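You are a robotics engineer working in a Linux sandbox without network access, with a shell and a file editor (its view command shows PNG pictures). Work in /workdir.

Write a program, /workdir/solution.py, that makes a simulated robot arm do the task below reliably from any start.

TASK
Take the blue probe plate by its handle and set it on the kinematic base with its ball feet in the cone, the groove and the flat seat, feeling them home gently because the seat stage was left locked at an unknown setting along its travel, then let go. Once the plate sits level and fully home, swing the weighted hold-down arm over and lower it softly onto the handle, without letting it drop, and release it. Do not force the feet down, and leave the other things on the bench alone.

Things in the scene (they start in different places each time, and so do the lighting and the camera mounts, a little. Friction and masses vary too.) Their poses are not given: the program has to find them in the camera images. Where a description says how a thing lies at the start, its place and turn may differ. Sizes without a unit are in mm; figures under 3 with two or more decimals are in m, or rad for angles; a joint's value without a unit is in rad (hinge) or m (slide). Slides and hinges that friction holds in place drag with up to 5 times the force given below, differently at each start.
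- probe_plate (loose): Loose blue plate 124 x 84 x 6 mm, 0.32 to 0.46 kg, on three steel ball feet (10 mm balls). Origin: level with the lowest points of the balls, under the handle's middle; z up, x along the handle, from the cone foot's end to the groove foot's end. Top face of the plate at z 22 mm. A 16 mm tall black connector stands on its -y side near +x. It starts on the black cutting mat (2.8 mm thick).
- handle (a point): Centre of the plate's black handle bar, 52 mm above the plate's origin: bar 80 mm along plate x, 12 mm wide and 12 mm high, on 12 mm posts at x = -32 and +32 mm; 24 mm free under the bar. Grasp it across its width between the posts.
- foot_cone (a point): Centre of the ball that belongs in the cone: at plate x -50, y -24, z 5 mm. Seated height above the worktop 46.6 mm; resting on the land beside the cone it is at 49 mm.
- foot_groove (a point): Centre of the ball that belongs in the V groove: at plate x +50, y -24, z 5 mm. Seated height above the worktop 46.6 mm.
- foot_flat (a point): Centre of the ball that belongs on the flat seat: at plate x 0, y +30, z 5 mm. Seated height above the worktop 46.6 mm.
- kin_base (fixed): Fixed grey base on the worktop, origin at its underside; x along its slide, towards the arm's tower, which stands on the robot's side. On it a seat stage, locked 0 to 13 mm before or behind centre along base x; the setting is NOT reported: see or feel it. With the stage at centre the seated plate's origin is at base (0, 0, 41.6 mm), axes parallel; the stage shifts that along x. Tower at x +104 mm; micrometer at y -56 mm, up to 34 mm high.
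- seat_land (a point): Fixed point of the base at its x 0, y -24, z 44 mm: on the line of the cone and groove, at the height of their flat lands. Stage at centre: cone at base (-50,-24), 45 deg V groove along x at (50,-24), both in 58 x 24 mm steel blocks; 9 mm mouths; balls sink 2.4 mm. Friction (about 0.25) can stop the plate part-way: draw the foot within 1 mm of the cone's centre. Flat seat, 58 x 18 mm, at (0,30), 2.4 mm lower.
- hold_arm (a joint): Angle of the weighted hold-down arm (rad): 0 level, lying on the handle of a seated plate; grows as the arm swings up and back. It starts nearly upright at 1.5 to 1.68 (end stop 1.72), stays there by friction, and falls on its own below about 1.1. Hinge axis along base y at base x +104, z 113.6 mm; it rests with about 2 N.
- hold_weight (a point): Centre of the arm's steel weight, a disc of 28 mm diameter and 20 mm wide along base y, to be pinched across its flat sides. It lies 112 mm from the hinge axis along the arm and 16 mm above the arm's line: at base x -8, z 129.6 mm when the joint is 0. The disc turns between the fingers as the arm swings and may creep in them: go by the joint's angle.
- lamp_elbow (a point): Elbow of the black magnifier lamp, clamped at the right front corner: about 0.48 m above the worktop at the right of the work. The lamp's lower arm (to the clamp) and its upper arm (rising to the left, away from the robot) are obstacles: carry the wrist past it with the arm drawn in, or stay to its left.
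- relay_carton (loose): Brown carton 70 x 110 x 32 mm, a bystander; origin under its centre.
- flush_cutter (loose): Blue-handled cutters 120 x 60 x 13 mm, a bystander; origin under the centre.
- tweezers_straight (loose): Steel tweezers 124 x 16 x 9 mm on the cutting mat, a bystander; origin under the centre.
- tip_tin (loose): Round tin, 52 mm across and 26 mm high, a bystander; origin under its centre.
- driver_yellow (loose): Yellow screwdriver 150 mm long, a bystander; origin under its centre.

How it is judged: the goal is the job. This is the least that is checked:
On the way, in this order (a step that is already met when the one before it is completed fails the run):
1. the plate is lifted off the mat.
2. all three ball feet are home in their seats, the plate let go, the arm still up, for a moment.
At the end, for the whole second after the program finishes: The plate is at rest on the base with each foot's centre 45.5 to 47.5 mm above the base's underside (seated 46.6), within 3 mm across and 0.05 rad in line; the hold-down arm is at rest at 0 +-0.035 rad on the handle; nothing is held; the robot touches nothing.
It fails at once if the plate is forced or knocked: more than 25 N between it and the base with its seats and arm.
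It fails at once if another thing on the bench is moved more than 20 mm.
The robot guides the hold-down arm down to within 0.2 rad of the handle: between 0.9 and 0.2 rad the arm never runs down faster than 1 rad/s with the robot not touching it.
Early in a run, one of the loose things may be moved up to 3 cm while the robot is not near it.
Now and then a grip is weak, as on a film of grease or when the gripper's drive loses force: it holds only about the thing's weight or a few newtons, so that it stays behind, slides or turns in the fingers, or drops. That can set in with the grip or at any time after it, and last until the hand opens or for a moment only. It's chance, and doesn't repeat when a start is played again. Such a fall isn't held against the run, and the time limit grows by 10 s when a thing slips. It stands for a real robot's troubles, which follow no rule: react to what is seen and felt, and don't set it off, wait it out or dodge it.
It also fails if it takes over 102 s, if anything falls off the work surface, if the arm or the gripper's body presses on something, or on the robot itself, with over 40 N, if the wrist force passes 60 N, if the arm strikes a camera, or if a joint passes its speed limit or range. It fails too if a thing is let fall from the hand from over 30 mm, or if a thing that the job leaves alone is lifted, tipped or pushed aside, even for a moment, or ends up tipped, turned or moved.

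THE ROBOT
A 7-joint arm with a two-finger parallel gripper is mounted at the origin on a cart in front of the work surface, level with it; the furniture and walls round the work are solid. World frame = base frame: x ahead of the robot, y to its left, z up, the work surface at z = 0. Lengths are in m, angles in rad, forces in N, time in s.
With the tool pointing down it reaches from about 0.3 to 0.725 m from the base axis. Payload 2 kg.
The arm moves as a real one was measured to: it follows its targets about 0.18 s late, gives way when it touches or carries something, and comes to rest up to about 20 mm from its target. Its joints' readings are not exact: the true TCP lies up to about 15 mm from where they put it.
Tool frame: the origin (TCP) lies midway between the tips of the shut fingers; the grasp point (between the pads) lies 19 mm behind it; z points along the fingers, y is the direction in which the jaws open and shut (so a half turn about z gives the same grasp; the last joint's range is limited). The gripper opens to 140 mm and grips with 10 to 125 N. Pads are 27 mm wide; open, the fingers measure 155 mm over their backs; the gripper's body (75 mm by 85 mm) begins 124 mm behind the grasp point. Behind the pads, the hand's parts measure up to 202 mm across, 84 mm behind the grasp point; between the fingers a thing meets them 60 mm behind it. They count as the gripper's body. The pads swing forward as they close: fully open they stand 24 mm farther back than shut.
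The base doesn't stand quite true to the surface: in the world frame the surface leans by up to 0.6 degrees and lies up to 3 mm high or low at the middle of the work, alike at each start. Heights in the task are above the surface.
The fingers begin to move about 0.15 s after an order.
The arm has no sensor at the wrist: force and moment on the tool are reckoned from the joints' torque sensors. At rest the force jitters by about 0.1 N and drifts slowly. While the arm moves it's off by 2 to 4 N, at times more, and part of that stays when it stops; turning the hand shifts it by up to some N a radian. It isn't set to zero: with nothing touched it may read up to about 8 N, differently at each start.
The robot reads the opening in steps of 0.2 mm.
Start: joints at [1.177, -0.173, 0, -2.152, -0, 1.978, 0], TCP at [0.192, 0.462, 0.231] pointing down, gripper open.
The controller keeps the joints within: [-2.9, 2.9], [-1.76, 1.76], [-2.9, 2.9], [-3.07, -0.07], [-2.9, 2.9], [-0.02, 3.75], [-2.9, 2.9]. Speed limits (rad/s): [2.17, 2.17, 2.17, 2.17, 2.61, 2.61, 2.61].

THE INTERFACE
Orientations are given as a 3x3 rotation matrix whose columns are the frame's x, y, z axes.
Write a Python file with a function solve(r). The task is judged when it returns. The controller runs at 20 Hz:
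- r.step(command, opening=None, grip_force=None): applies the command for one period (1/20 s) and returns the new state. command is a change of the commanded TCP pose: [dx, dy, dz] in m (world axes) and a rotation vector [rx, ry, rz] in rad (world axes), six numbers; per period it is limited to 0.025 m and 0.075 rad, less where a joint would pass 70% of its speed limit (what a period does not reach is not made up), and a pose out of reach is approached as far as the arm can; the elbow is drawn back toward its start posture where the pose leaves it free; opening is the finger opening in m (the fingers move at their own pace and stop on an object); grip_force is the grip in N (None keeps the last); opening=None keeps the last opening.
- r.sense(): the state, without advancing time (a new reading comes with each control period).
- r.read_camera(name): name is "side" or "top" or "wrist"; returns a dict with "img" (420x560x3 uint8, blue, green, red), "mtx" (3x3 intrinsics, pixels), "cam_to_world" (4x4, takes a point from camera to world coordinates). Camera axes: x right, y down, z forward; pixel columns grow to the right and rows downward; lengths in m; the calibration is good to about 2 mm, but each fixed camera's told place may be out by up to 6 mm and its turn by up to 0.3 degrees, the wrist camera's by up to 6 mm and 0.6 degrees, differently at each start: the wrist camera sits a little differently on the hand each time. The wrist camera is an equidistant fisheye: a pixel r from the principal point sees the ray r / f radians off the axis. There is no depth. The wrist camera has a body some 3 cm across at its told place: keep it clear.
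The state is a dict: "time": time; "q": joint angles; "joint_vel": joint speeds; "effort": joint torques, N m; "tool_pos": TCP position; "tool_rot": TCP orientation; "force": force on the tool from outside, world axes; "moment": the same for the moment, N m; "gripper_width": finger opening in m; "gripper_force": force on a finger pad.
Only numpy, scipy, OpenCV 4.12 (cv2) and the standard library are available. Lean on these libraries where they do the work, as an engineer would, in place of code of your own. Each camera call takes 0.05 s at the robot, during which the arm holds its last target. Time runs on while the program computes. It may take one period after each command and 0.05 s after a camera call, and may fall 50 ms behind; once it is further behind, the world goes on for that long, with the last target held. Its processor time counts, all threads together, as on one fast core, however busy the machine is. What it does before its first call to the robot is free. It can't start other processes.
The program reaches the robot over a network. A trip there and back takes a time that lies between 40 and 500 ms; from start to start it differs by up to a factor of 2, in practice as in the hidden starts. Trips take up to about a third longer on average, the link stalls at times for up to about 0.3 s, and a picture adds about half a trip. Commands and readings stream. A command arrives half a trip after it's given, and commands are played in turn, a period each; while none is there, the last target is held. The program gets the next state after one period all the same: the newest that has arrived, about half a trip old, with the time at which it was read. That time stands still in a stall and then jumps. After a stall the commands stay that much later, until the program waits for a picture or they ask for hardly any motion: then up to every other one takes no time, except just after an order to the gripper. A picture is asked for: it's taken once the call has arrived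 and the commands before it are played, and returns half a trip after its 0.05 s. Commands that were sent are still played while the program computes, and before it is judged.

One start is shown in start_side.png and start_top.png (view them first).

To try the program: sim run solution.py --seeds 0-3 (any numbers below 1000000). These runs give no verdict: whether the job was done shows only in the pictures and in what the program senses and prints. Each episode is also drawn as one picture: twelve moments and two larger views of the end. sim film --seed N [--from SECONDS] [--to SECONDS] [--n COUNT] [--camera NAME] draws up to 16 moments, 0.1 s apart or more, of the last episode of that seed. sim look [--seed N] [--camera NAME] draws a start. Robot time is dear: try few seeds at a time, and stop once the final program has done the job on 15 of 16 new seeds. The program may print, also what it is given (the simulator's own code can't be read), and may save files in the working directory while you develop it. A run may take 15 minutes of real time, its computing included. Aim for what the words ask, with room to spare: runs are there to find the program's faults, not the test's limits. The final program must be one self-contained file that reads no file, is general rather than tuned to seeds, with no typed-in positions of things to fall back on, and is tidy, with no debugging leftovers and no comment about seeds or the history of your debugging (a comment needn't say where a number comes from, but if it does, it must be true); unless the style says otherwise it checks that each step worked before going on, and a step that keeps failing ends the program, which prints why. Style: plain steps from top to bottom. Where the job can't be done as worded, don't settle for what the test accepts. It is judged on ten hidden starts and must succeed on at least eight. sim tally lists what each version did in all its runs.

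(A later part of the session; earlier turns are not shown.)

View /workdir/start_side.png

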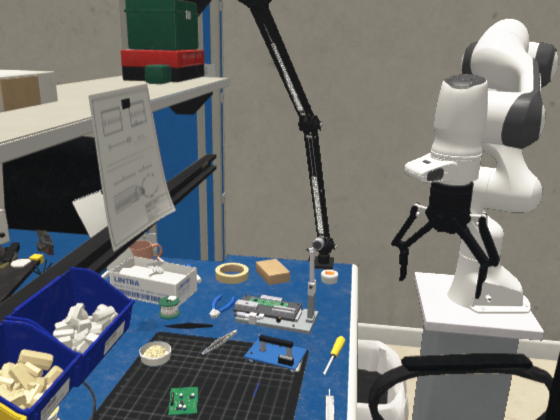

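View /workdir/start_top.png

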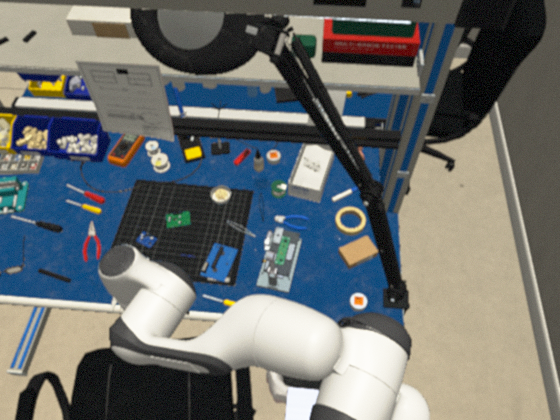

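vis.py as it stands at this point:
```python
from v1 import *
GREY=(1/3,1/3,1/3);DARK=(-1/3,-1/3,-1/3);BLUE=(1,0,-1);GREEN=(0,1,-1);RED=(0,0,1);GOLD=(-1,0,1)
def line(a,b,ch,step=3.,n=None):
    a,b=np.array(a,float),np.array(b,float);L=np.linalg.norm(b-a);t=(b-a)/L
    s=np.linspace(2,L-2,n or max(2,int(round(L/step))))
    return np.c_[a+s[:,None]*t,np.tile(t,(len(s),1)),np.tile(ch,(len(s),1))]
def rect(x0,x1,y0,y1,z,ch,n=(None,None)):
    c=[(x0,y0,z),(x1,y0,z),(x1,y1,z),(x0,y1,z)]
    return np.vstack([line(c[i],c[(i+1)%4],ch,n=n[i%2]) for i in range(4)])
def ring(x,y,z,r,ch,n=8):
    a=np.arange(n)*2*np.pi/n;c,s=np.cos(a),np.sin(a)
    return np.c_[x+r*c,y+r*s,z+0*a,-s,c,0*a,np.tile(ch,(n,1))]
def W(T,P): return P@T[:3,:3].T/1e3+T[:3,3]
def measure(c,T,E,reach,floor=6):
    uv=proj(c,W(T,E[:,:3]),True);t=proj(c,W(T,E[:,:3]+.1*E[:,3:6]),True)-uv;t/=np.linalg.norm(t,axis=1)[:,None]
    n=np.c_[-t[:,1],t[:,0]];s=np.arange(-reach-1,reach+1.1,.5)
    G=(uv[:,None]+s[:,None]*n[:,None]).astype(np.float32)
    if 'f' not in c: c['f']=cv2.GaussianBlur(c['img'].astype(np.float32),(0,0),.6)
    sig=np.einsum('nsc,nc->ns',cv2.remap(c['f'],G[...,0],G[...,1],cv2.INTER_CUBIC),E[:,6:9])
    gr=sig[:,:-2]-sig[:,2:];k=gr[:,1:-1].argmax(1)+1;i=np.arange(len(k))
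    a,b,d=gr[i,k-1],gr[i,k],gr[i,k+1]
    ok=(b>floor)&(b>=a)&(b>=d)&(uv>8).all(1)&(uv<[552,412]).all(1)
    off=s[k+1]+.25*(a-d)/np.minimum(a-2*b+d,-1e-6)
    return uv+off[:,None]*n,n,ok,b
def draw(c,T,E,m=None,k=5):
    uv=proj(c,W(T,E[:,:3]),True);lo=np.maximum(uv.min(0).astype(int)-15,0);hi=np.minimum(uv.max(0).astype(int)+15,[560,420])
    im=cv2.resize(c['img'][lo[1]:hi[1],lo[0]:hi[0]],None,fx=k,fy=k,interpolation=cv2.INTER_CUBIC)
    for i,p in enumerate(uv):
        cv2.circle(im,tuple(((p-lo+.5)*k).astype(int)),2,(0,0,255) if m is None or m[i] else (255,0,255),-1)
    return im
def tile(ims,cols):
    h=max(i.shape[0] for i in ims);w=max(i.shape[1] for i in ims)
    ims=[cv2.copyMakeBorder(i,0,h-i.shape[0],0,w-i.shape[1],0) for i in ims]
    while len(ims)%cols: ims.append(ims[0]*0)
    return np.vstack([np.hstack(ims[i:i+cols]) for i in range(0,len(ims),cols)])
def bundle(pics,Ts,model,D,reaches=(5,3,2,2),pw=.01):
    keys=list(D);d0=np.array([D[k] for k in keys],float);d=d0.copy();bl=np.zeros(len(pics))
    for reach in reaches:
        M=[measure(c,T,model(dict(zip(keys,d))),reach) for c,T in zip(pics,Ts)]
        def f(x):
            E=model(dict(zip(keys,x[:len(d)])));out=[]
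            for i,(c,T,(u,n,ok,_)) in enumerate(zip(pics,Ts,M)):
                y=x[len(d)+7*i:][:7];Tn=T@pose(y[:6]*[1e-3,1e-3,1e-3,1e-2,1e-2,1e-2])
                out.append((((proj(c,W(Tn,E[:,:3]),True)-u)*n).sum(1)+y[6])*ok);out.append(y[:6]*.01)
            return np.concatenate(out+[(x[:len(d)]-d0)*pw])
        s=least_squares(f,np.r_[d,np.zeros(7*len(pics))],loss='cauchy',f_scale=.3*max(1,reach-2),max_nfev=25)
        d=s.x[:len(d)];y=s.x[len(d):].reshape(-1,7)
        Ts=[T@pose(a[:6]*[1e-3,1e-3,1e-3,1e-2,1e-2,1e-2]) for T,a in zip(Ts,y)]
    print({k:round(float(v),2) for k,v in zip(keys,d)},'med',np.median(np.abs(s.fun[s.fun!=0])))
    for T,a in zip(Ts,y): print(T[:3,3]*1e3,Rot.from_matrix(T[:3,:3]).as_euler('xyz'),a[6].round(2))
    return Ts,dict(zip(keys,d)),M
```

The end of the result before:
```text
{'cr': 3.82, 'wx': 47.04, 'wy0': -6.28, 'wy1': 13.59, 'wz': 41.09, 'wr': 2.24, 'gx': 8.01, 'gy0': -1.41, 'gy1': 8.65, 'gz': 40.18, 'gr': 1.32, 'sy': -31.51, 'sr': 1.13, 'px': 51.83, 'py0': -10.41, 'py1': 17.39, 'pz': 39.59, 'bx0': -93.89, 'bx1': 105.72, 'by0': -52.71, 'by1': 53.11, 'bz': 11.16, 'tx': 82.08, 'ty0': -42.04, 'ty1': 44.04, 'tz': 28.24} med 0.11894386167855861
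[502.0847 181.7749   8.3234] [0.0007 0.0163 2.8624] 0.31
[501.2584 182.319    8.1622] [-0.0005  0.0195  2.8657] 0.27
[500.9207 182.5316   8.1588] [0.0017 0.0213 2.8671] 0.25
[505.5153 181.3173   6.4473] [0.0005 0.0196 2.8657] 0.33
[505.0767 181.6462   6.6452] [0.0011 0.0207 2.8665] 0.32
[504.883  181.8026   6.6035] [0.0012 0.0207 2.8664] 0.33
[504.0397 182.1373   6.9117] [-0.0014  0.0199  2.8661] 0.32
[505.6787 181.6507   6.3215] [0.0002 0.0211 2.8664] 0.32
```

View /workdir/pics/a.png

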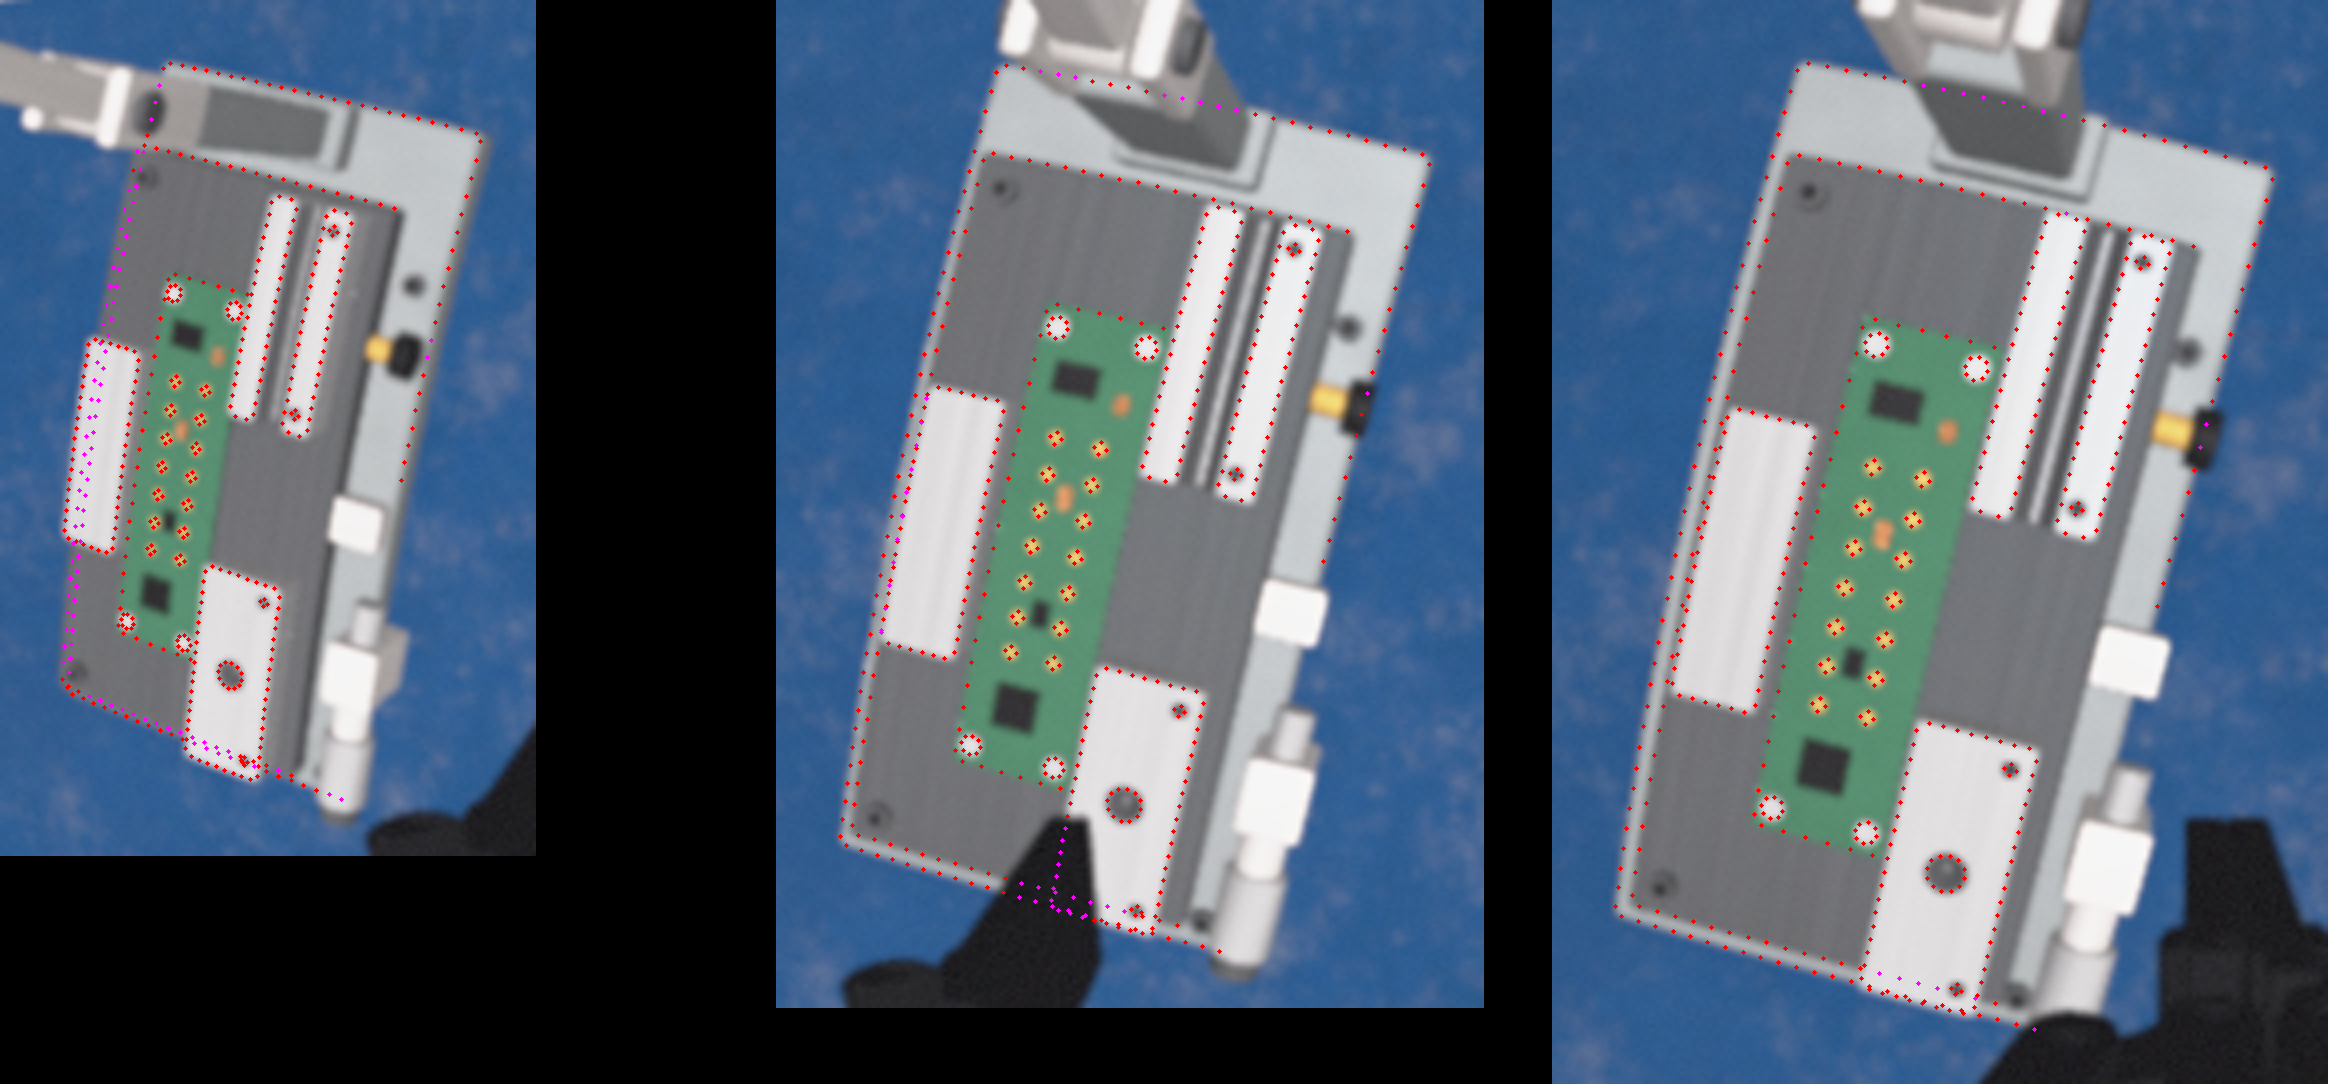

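```bash
cd /workdir; cat > v4.py <<'E'
from vis import *
Ts=pickle.load(open('d/Ts2.pkl','rb'))
def side(c,T,y):
    S=T@np.array([[1,0,0,0],[0,0,-1,0],[0,1,0,0],[0,0,0,1.]])
    return orthoT(c,S,-y,50,150,0,260,.28)
a=[side(pics[0],Ts[0],-10),side(pics[0],Ts[0],-16),side(pics[1],Ts[1],-16),side(pics[2],Ts[2],-16)]
cv2.imwrite('pics/a.png',np.hstack(a))
cv2.imwrite('pics/b.png',tile([orthoT(pics[i],Ts[i],122,60,130,-35,35,.16) for i in range(1,8)]+[cv2.resize(pics[0]['img'][30:140,45:155],None,fx=4,fy=4,interpolation=cv2.INTER_CUBIC)],4))
E
python3 v4.py
```

View /workdir/pics/a.png

View /workdir/pics/b.png

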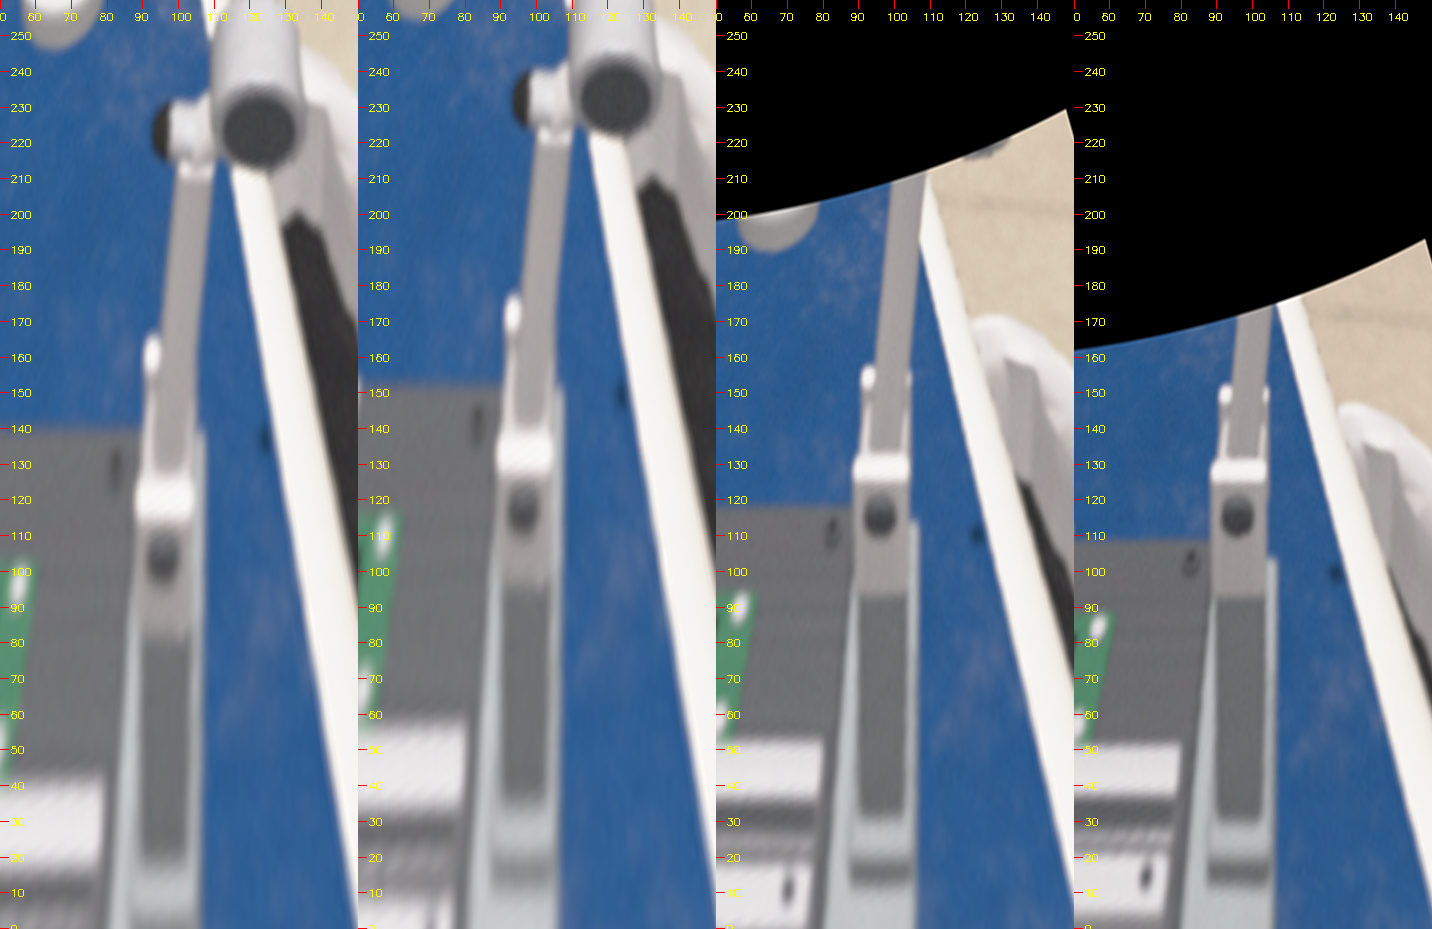

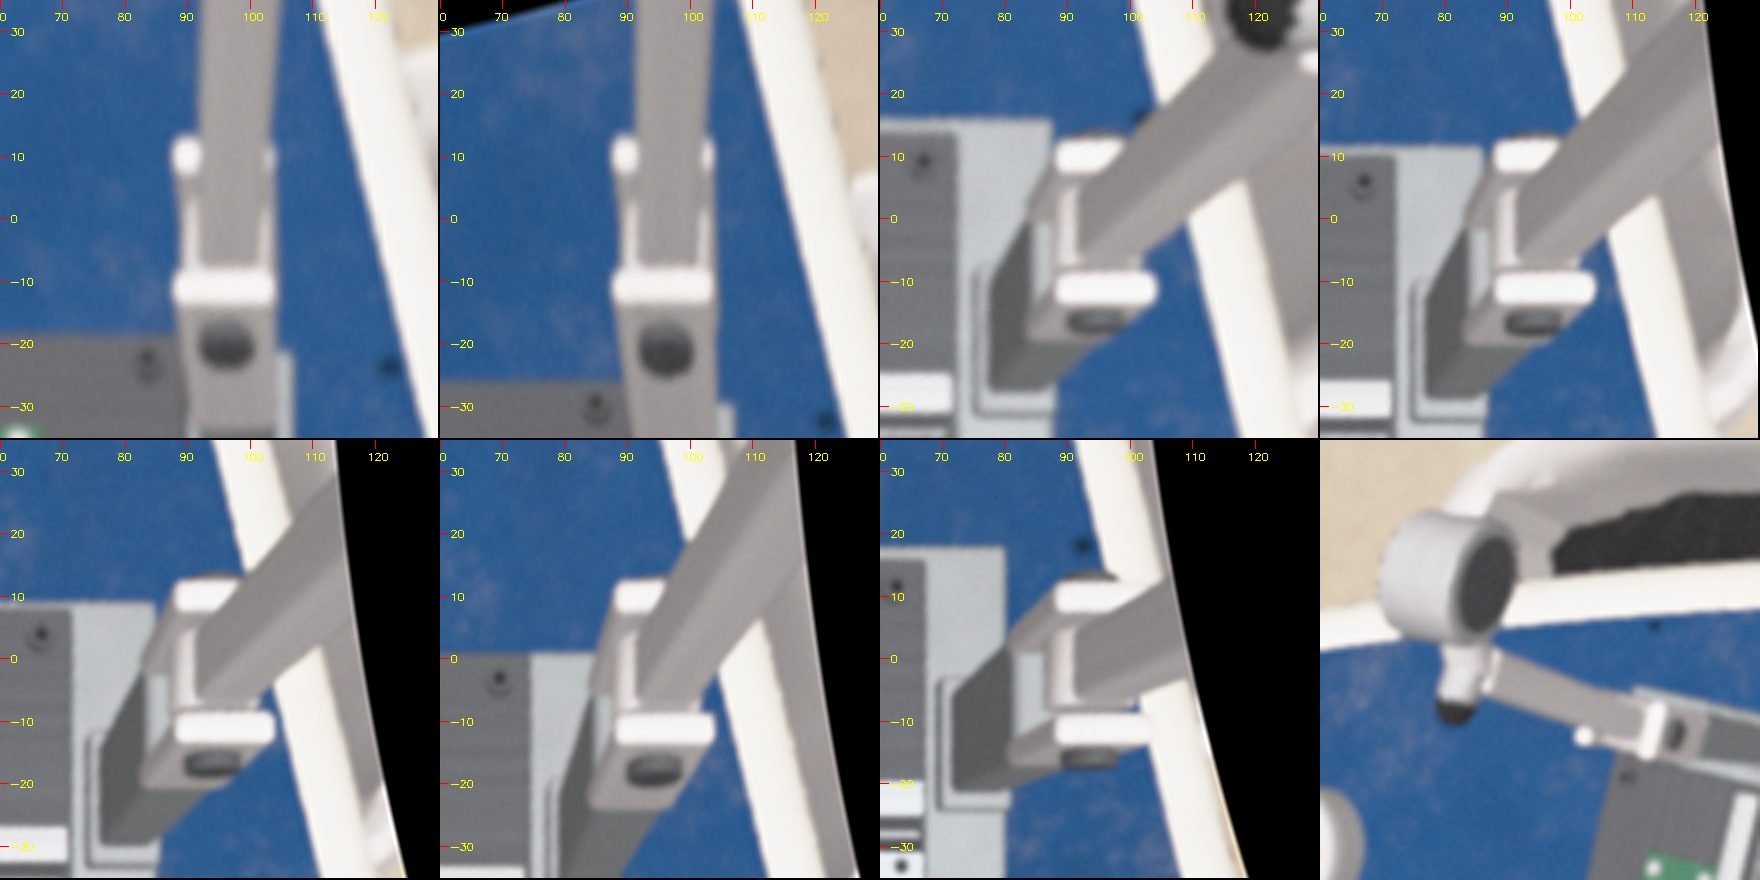

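```bash
cd /workdir; cat > v5.py <<'E'
from vis import *
c=pics[2]
P=np.array([[62,42,22],[62,-42,22],[-62,-42,22],[-62,42,22],[0,30,22],[-50,-24,22]])/1e3
U=np.array([[452,163],[808,383],[462,876],[120,695],[333,481],[432,811]])/5-.4+[220,150]
f=lambda x:(proj(c,P@pose(x)[:3,:3].T+x[:3],True)-U).ravel()
s=least_squares(f,[.52,.42,0,0,0,2.6]);print(s.x,s.fun);T=pose(s.x)
def sil(x0,x1,y0,y1,zt,zb,ch,eye,n):
    c=[(x0,y0),(x1,y0),(x1,y1),(x0,y1)];vis=[eye[1]<y0,eye[0]>x1,eye[1]>y1,eye[0]<x0]
    return np.vstack([line((*c[i],zb if vis[i] else zt),(*c[(i+1)%4],zb if vis[i] else zt),ch,n=n[i%2]) for i in range(4)])
NB=(-1,0,1)
for i in range(8):
    eye=(np.linalg.inv(T)@pics[i]['cam_to_world'])[:3,3]*1e3
    def model(D):
        e=[sil(-62,62,-42,42,22,D['zb'],BLUE,eye,(40,28)),sil(-40,40,-6,6,58,46,NB,eye,(26,4))]
        e+=[ring(x,y,D['sz'],D['sr'],NB) for x,y in((0,30),(-50,-24),(50,-24))]
        return np.vstack(e)
    Ts,D,M=bundle([pics[i]],[T],model,dict(zb=19,sz=23,sr=3),(6,3,2),pw=.3)
    if i==2: T2=Ts[0];im=draw(pics[i],Ts[0],model(D),M[0][2])
    if i==7: T7=Ts[0]
cv2.imwrite('pics/a.png',tile([im,orthoT(pics[2],T2,22,-75,75,-60,55,.2),orthoT(pics[2],T2,38,-75,75,-60,55,.2),orthoT(pics[7],T7,38,-75,75,-60,55,.2)],2))
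cv2.imwrite('pics/b.png',tile([cv2.resize(cv2.convertScaleAbs(pics[i]['img'][215:335,140:480],alpha=2.5),None,fx=5,fy=5,interpolation=cv2.INTER_CUBIC) for i in (2,5)],1))
E
python3 v5.py
```

View /workdir/pics/a.png

View /workdir/pics/b.png

```text
[ 0.5593  0.4181  0.0024 -0.0712  0.0285  2.6111] [ 0.0369  0.2801  0.0292  0.9476  1.336   0.856  -0.5216  1.0886 -0.1205 -1.1855 -0.7262 -1.9677]
{'zb': 19.0, 'sz': 22.99, 'sr': -1.08} med 0.0290251520459488
[559.462  423.6606  12.5733] [-0.1314  0.1738  2.6317] -1.85
{'zb': 5.92, 'sz': 26.57, 'sr': 4.6} med 0.1784202021160567
[554.6602 416.3918  14.2538] [0.0258 0.0388 2.6105] -1.37
{'zb': 6.83, 'sz': 26.15, 'sr': 4.74} med 0.16362314901634645
[554.4647 416.7396  13.1696] [0.0238 0.0383 2.6104] -1.52
{'zb': 14.35, 'sz': 26.49, 'sr': 4.79} med 0.14572031287991694
[557.9353 411.6295  17.7418] [0.0181 0.0126 2.6197] -1.65
{'zb': 14.04, 'sz': 25.32, 'sr': 4.63} med 0.17063088403024862
[558.0342 413.169   14.5289] [0.0123 0.0131 2.6192] -1.64
{'zb': 12.65, 'sz': 23.93, 'sr': 4.83} med 0.15266217463678045
[558.4872 415.9607  10.6638] [0.0117 0.0069 2.6253] -1.57
{'zb': 13.53, 'sz': 25.5, 'sr': 4.92} med 0.15149473009321812
[556.9462 414.6843  13.4296] [0.0138 0.0102 2.622 ] -1.71
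{'zb': 15.1, 'sz': 25.73, 'sr': 5.13} med 0.13862715039574114
[558.4148 411.7028  15.2505] [-0.0113  0.0211  2.614 ] -1.95
```

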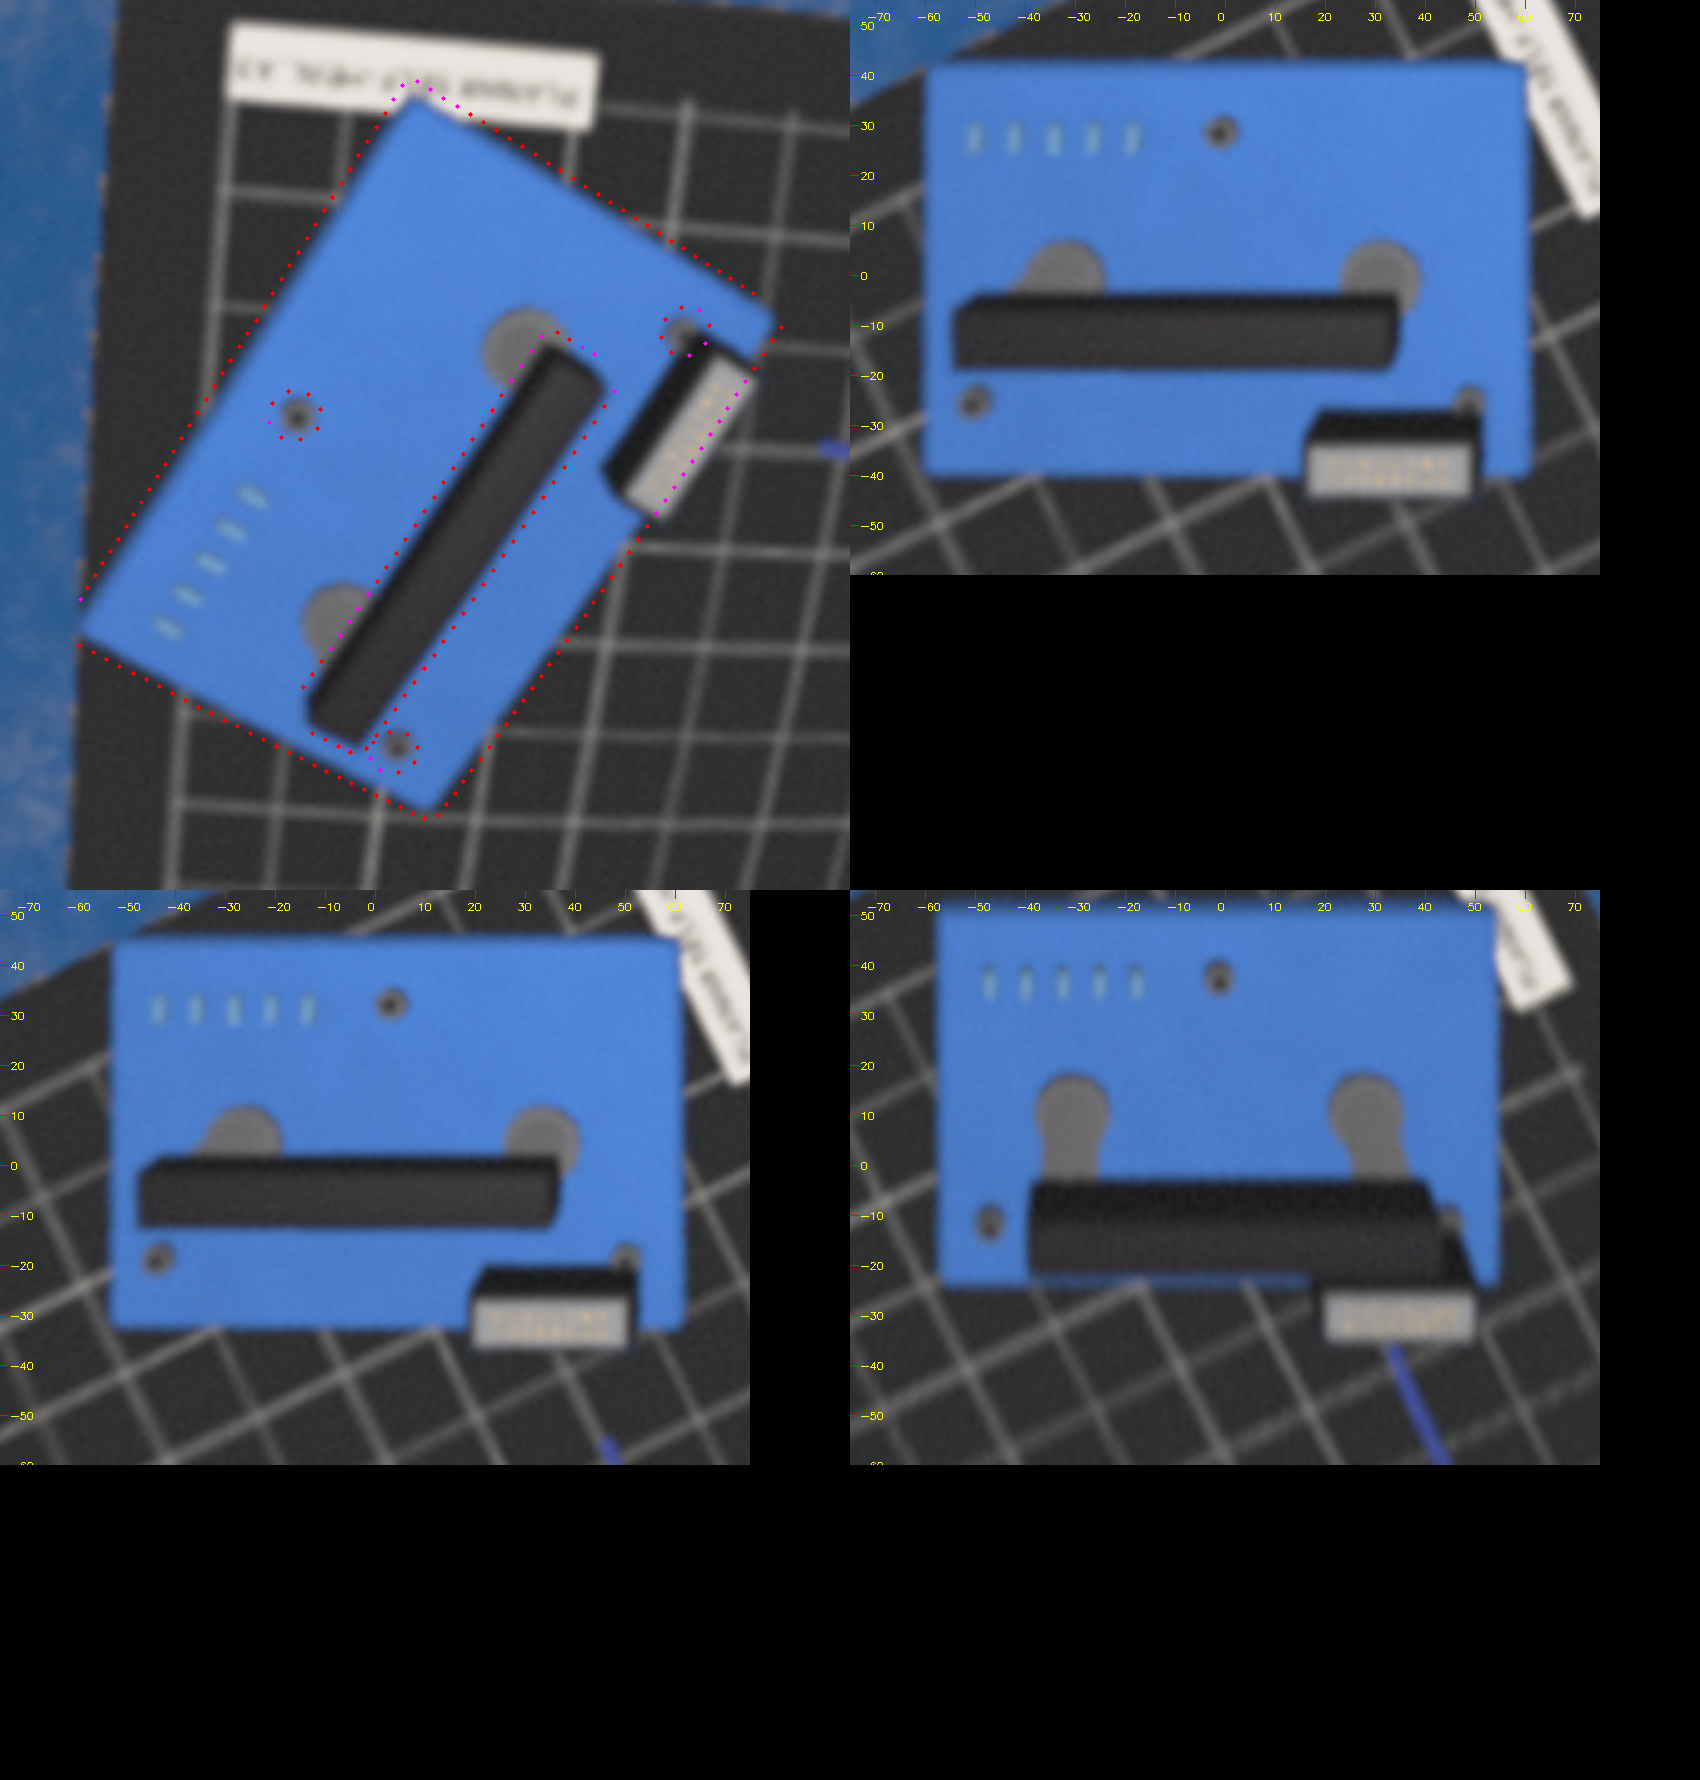

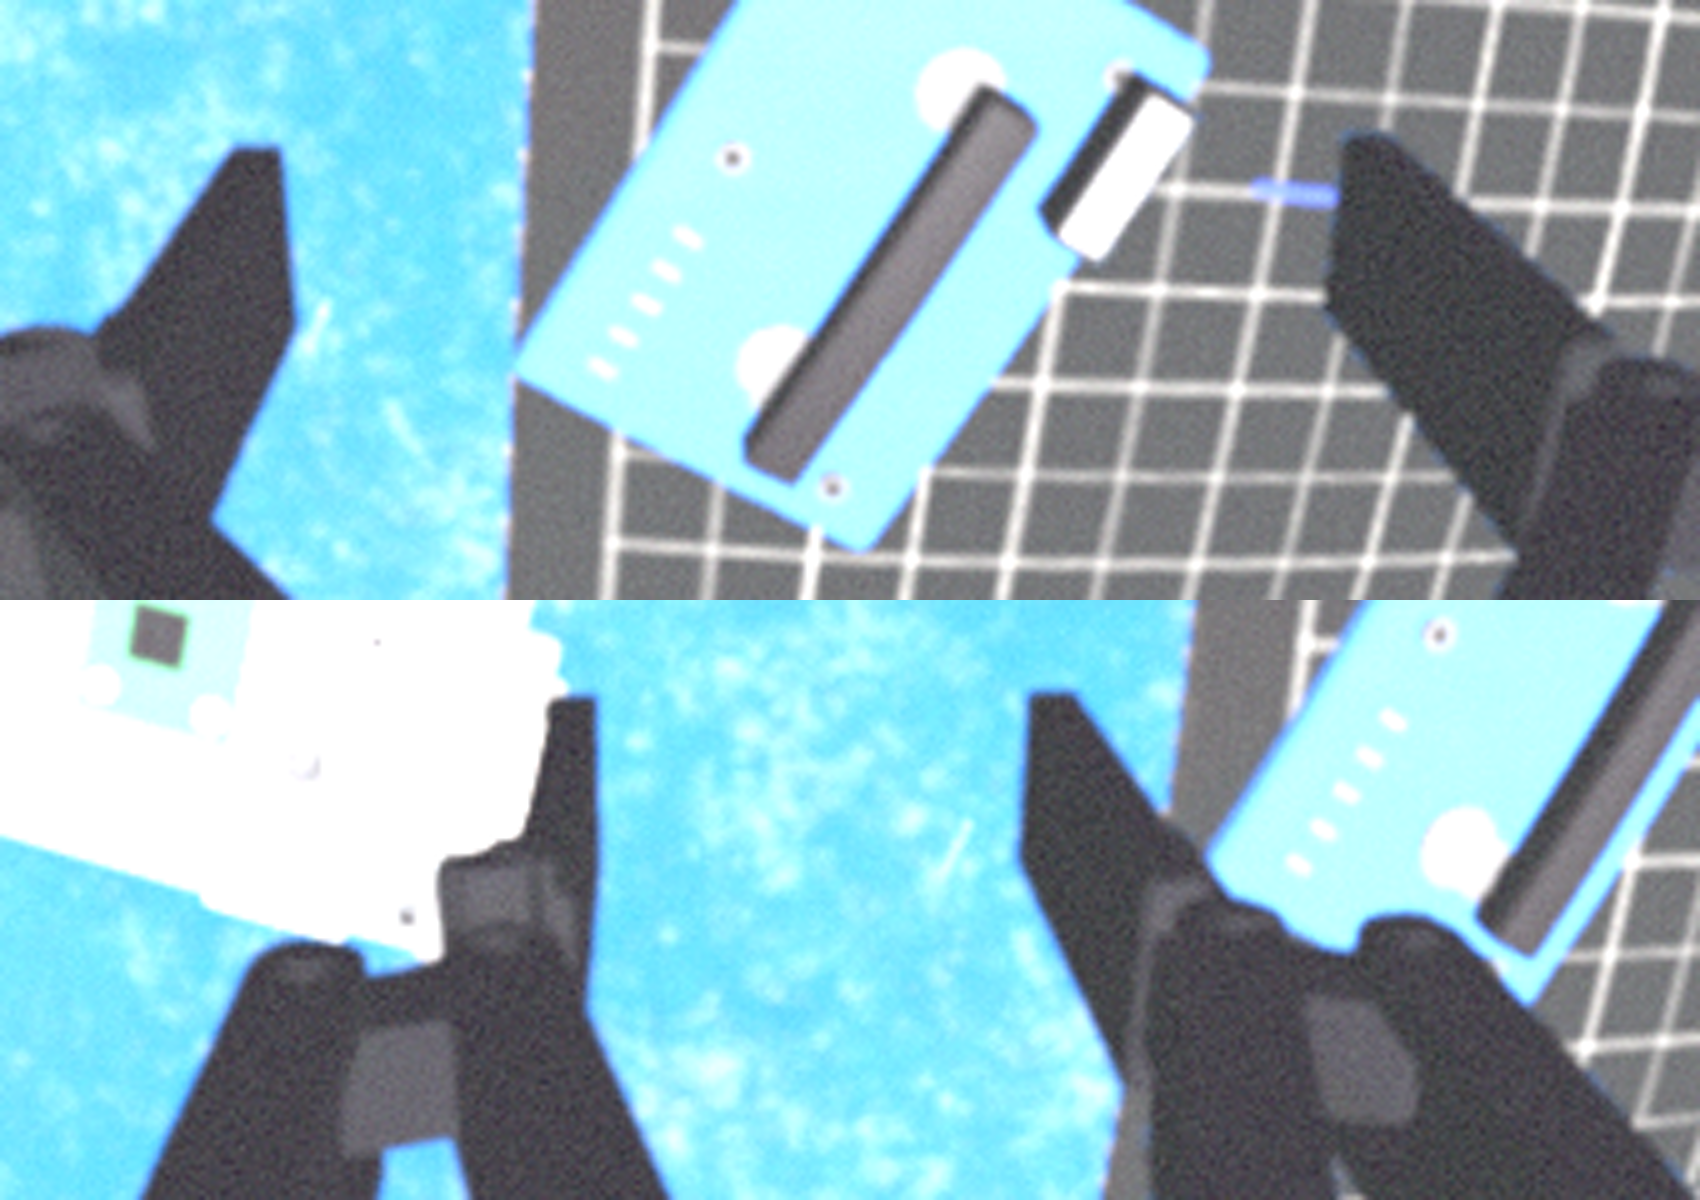

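```bash
cd /workdir; sed -i 's/out.append(y\[:6\]\*.01)/out.append(y[:6]*.01);out.append([(y[6]-.3)*BW[0]])/; s/^def line/BW=[0]\ndef flip(E):\n    E=E.copy();E[:,3:9]*=-1;return E\ndef line/' vis.py
cat > v5.py <<'E'
from vis import *
import vis
vis.BW[0]=0.
T=pose(np.array([0.557,0.417,0.009,0,0,2.615]))
def sil(x0,x1,y0,y1,zt,zb,ch,eye,n):
    c=[(x0,y0),(x1,y0),(x1,y1),(x0,y1)];vis=[eye[1]<y0,eye[0]>x1,eye[1]>y1,eye[0]<x0]
    return np.vstack([line((*c[i],zb if vis[i] else zt),(*c[(i+1)%4],zb if vis[i] else zt),ch,n=n[i%2]) for i in range(4)])
NB=(-1,0,1)
eye=(np.linalg.inv(T)@pics[2]['cam_to_world'])[:3,3]*1e3
def model(D):
    e=[sil(-62,62,-42,42,22,D['zb'],BLUE,eye,(40,28)),flip(sil(-D['hx'],D['hx'],-D['hy'],D['hy'],D['ht'],D['hb'],NB,eye,(26,4)))]
    e+=[flip(ring(x,y,D['sz'],D['sr'],NB)) for x,y in((0,30),(-50,-24))]
    e+=[flip(ring(x,0,D['pz'],D['pr'],NB,16)[1:7]) for x in(-32,32)]
    e+=[ring(D['mx']+8*i,D['my'],22,D['mr'],RED,2) for i in range(5)]
    return np.vstack(e)
Ts,D,M=bundle(pics,[T]*8,model,dict(zb=19,sz=23,sr=3.3,hx=40,hy=6,ht=58,hb=46,pz=23,pr=8,mx=-50,my=28,mr=1.2),(6,4,3,2),pw=.05)
cv2.imwrite('pics/a.png',tile([draw(pics[i],Ts[i],model(D),M[i][2]) for i in (2,7)],2))
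E
python3 v5.py
```

View /workdir/pics/a.png

```text
{'zb': 20.54, 'sz': 28.26, 'sr': 4.03, 'hx': 40.15, 'hy': 6.15, 'ht': 60.68, 'hb': 52.2, 'pz': 25.69, 'pr': 8.14, 'mx': -51.08, 'my': 29.78, 'mr': 0.58} med 0.1632774827326764
[555.2353 409.2941  34.1847] [0.2171 0.1274 2.5829] -0.93
[557.3343 416.4491   3.7407] [0.032  0.0297 2.613 ] 0.85
[556.905  416.7946   4.2016] [0.0297 0.0291 2.6134] 0.92
[560.6742 416.7022   3.8683] [0.0145 0.0188 2.6176] 0.63
[560.1799 417.0788   4.5634] [0.0028 0.0178 2.6168] 0.57
[559.9392 417.5645   4.1387] [0.0005 0.0209 2.6192] 0.61
[559.249  417.4353   4.6689] [0.004  0.0239 2.6147] 0.66
[561.1904 418.1816   3.2841] [-0.0147  0.0144  2.6206] 0.66
```

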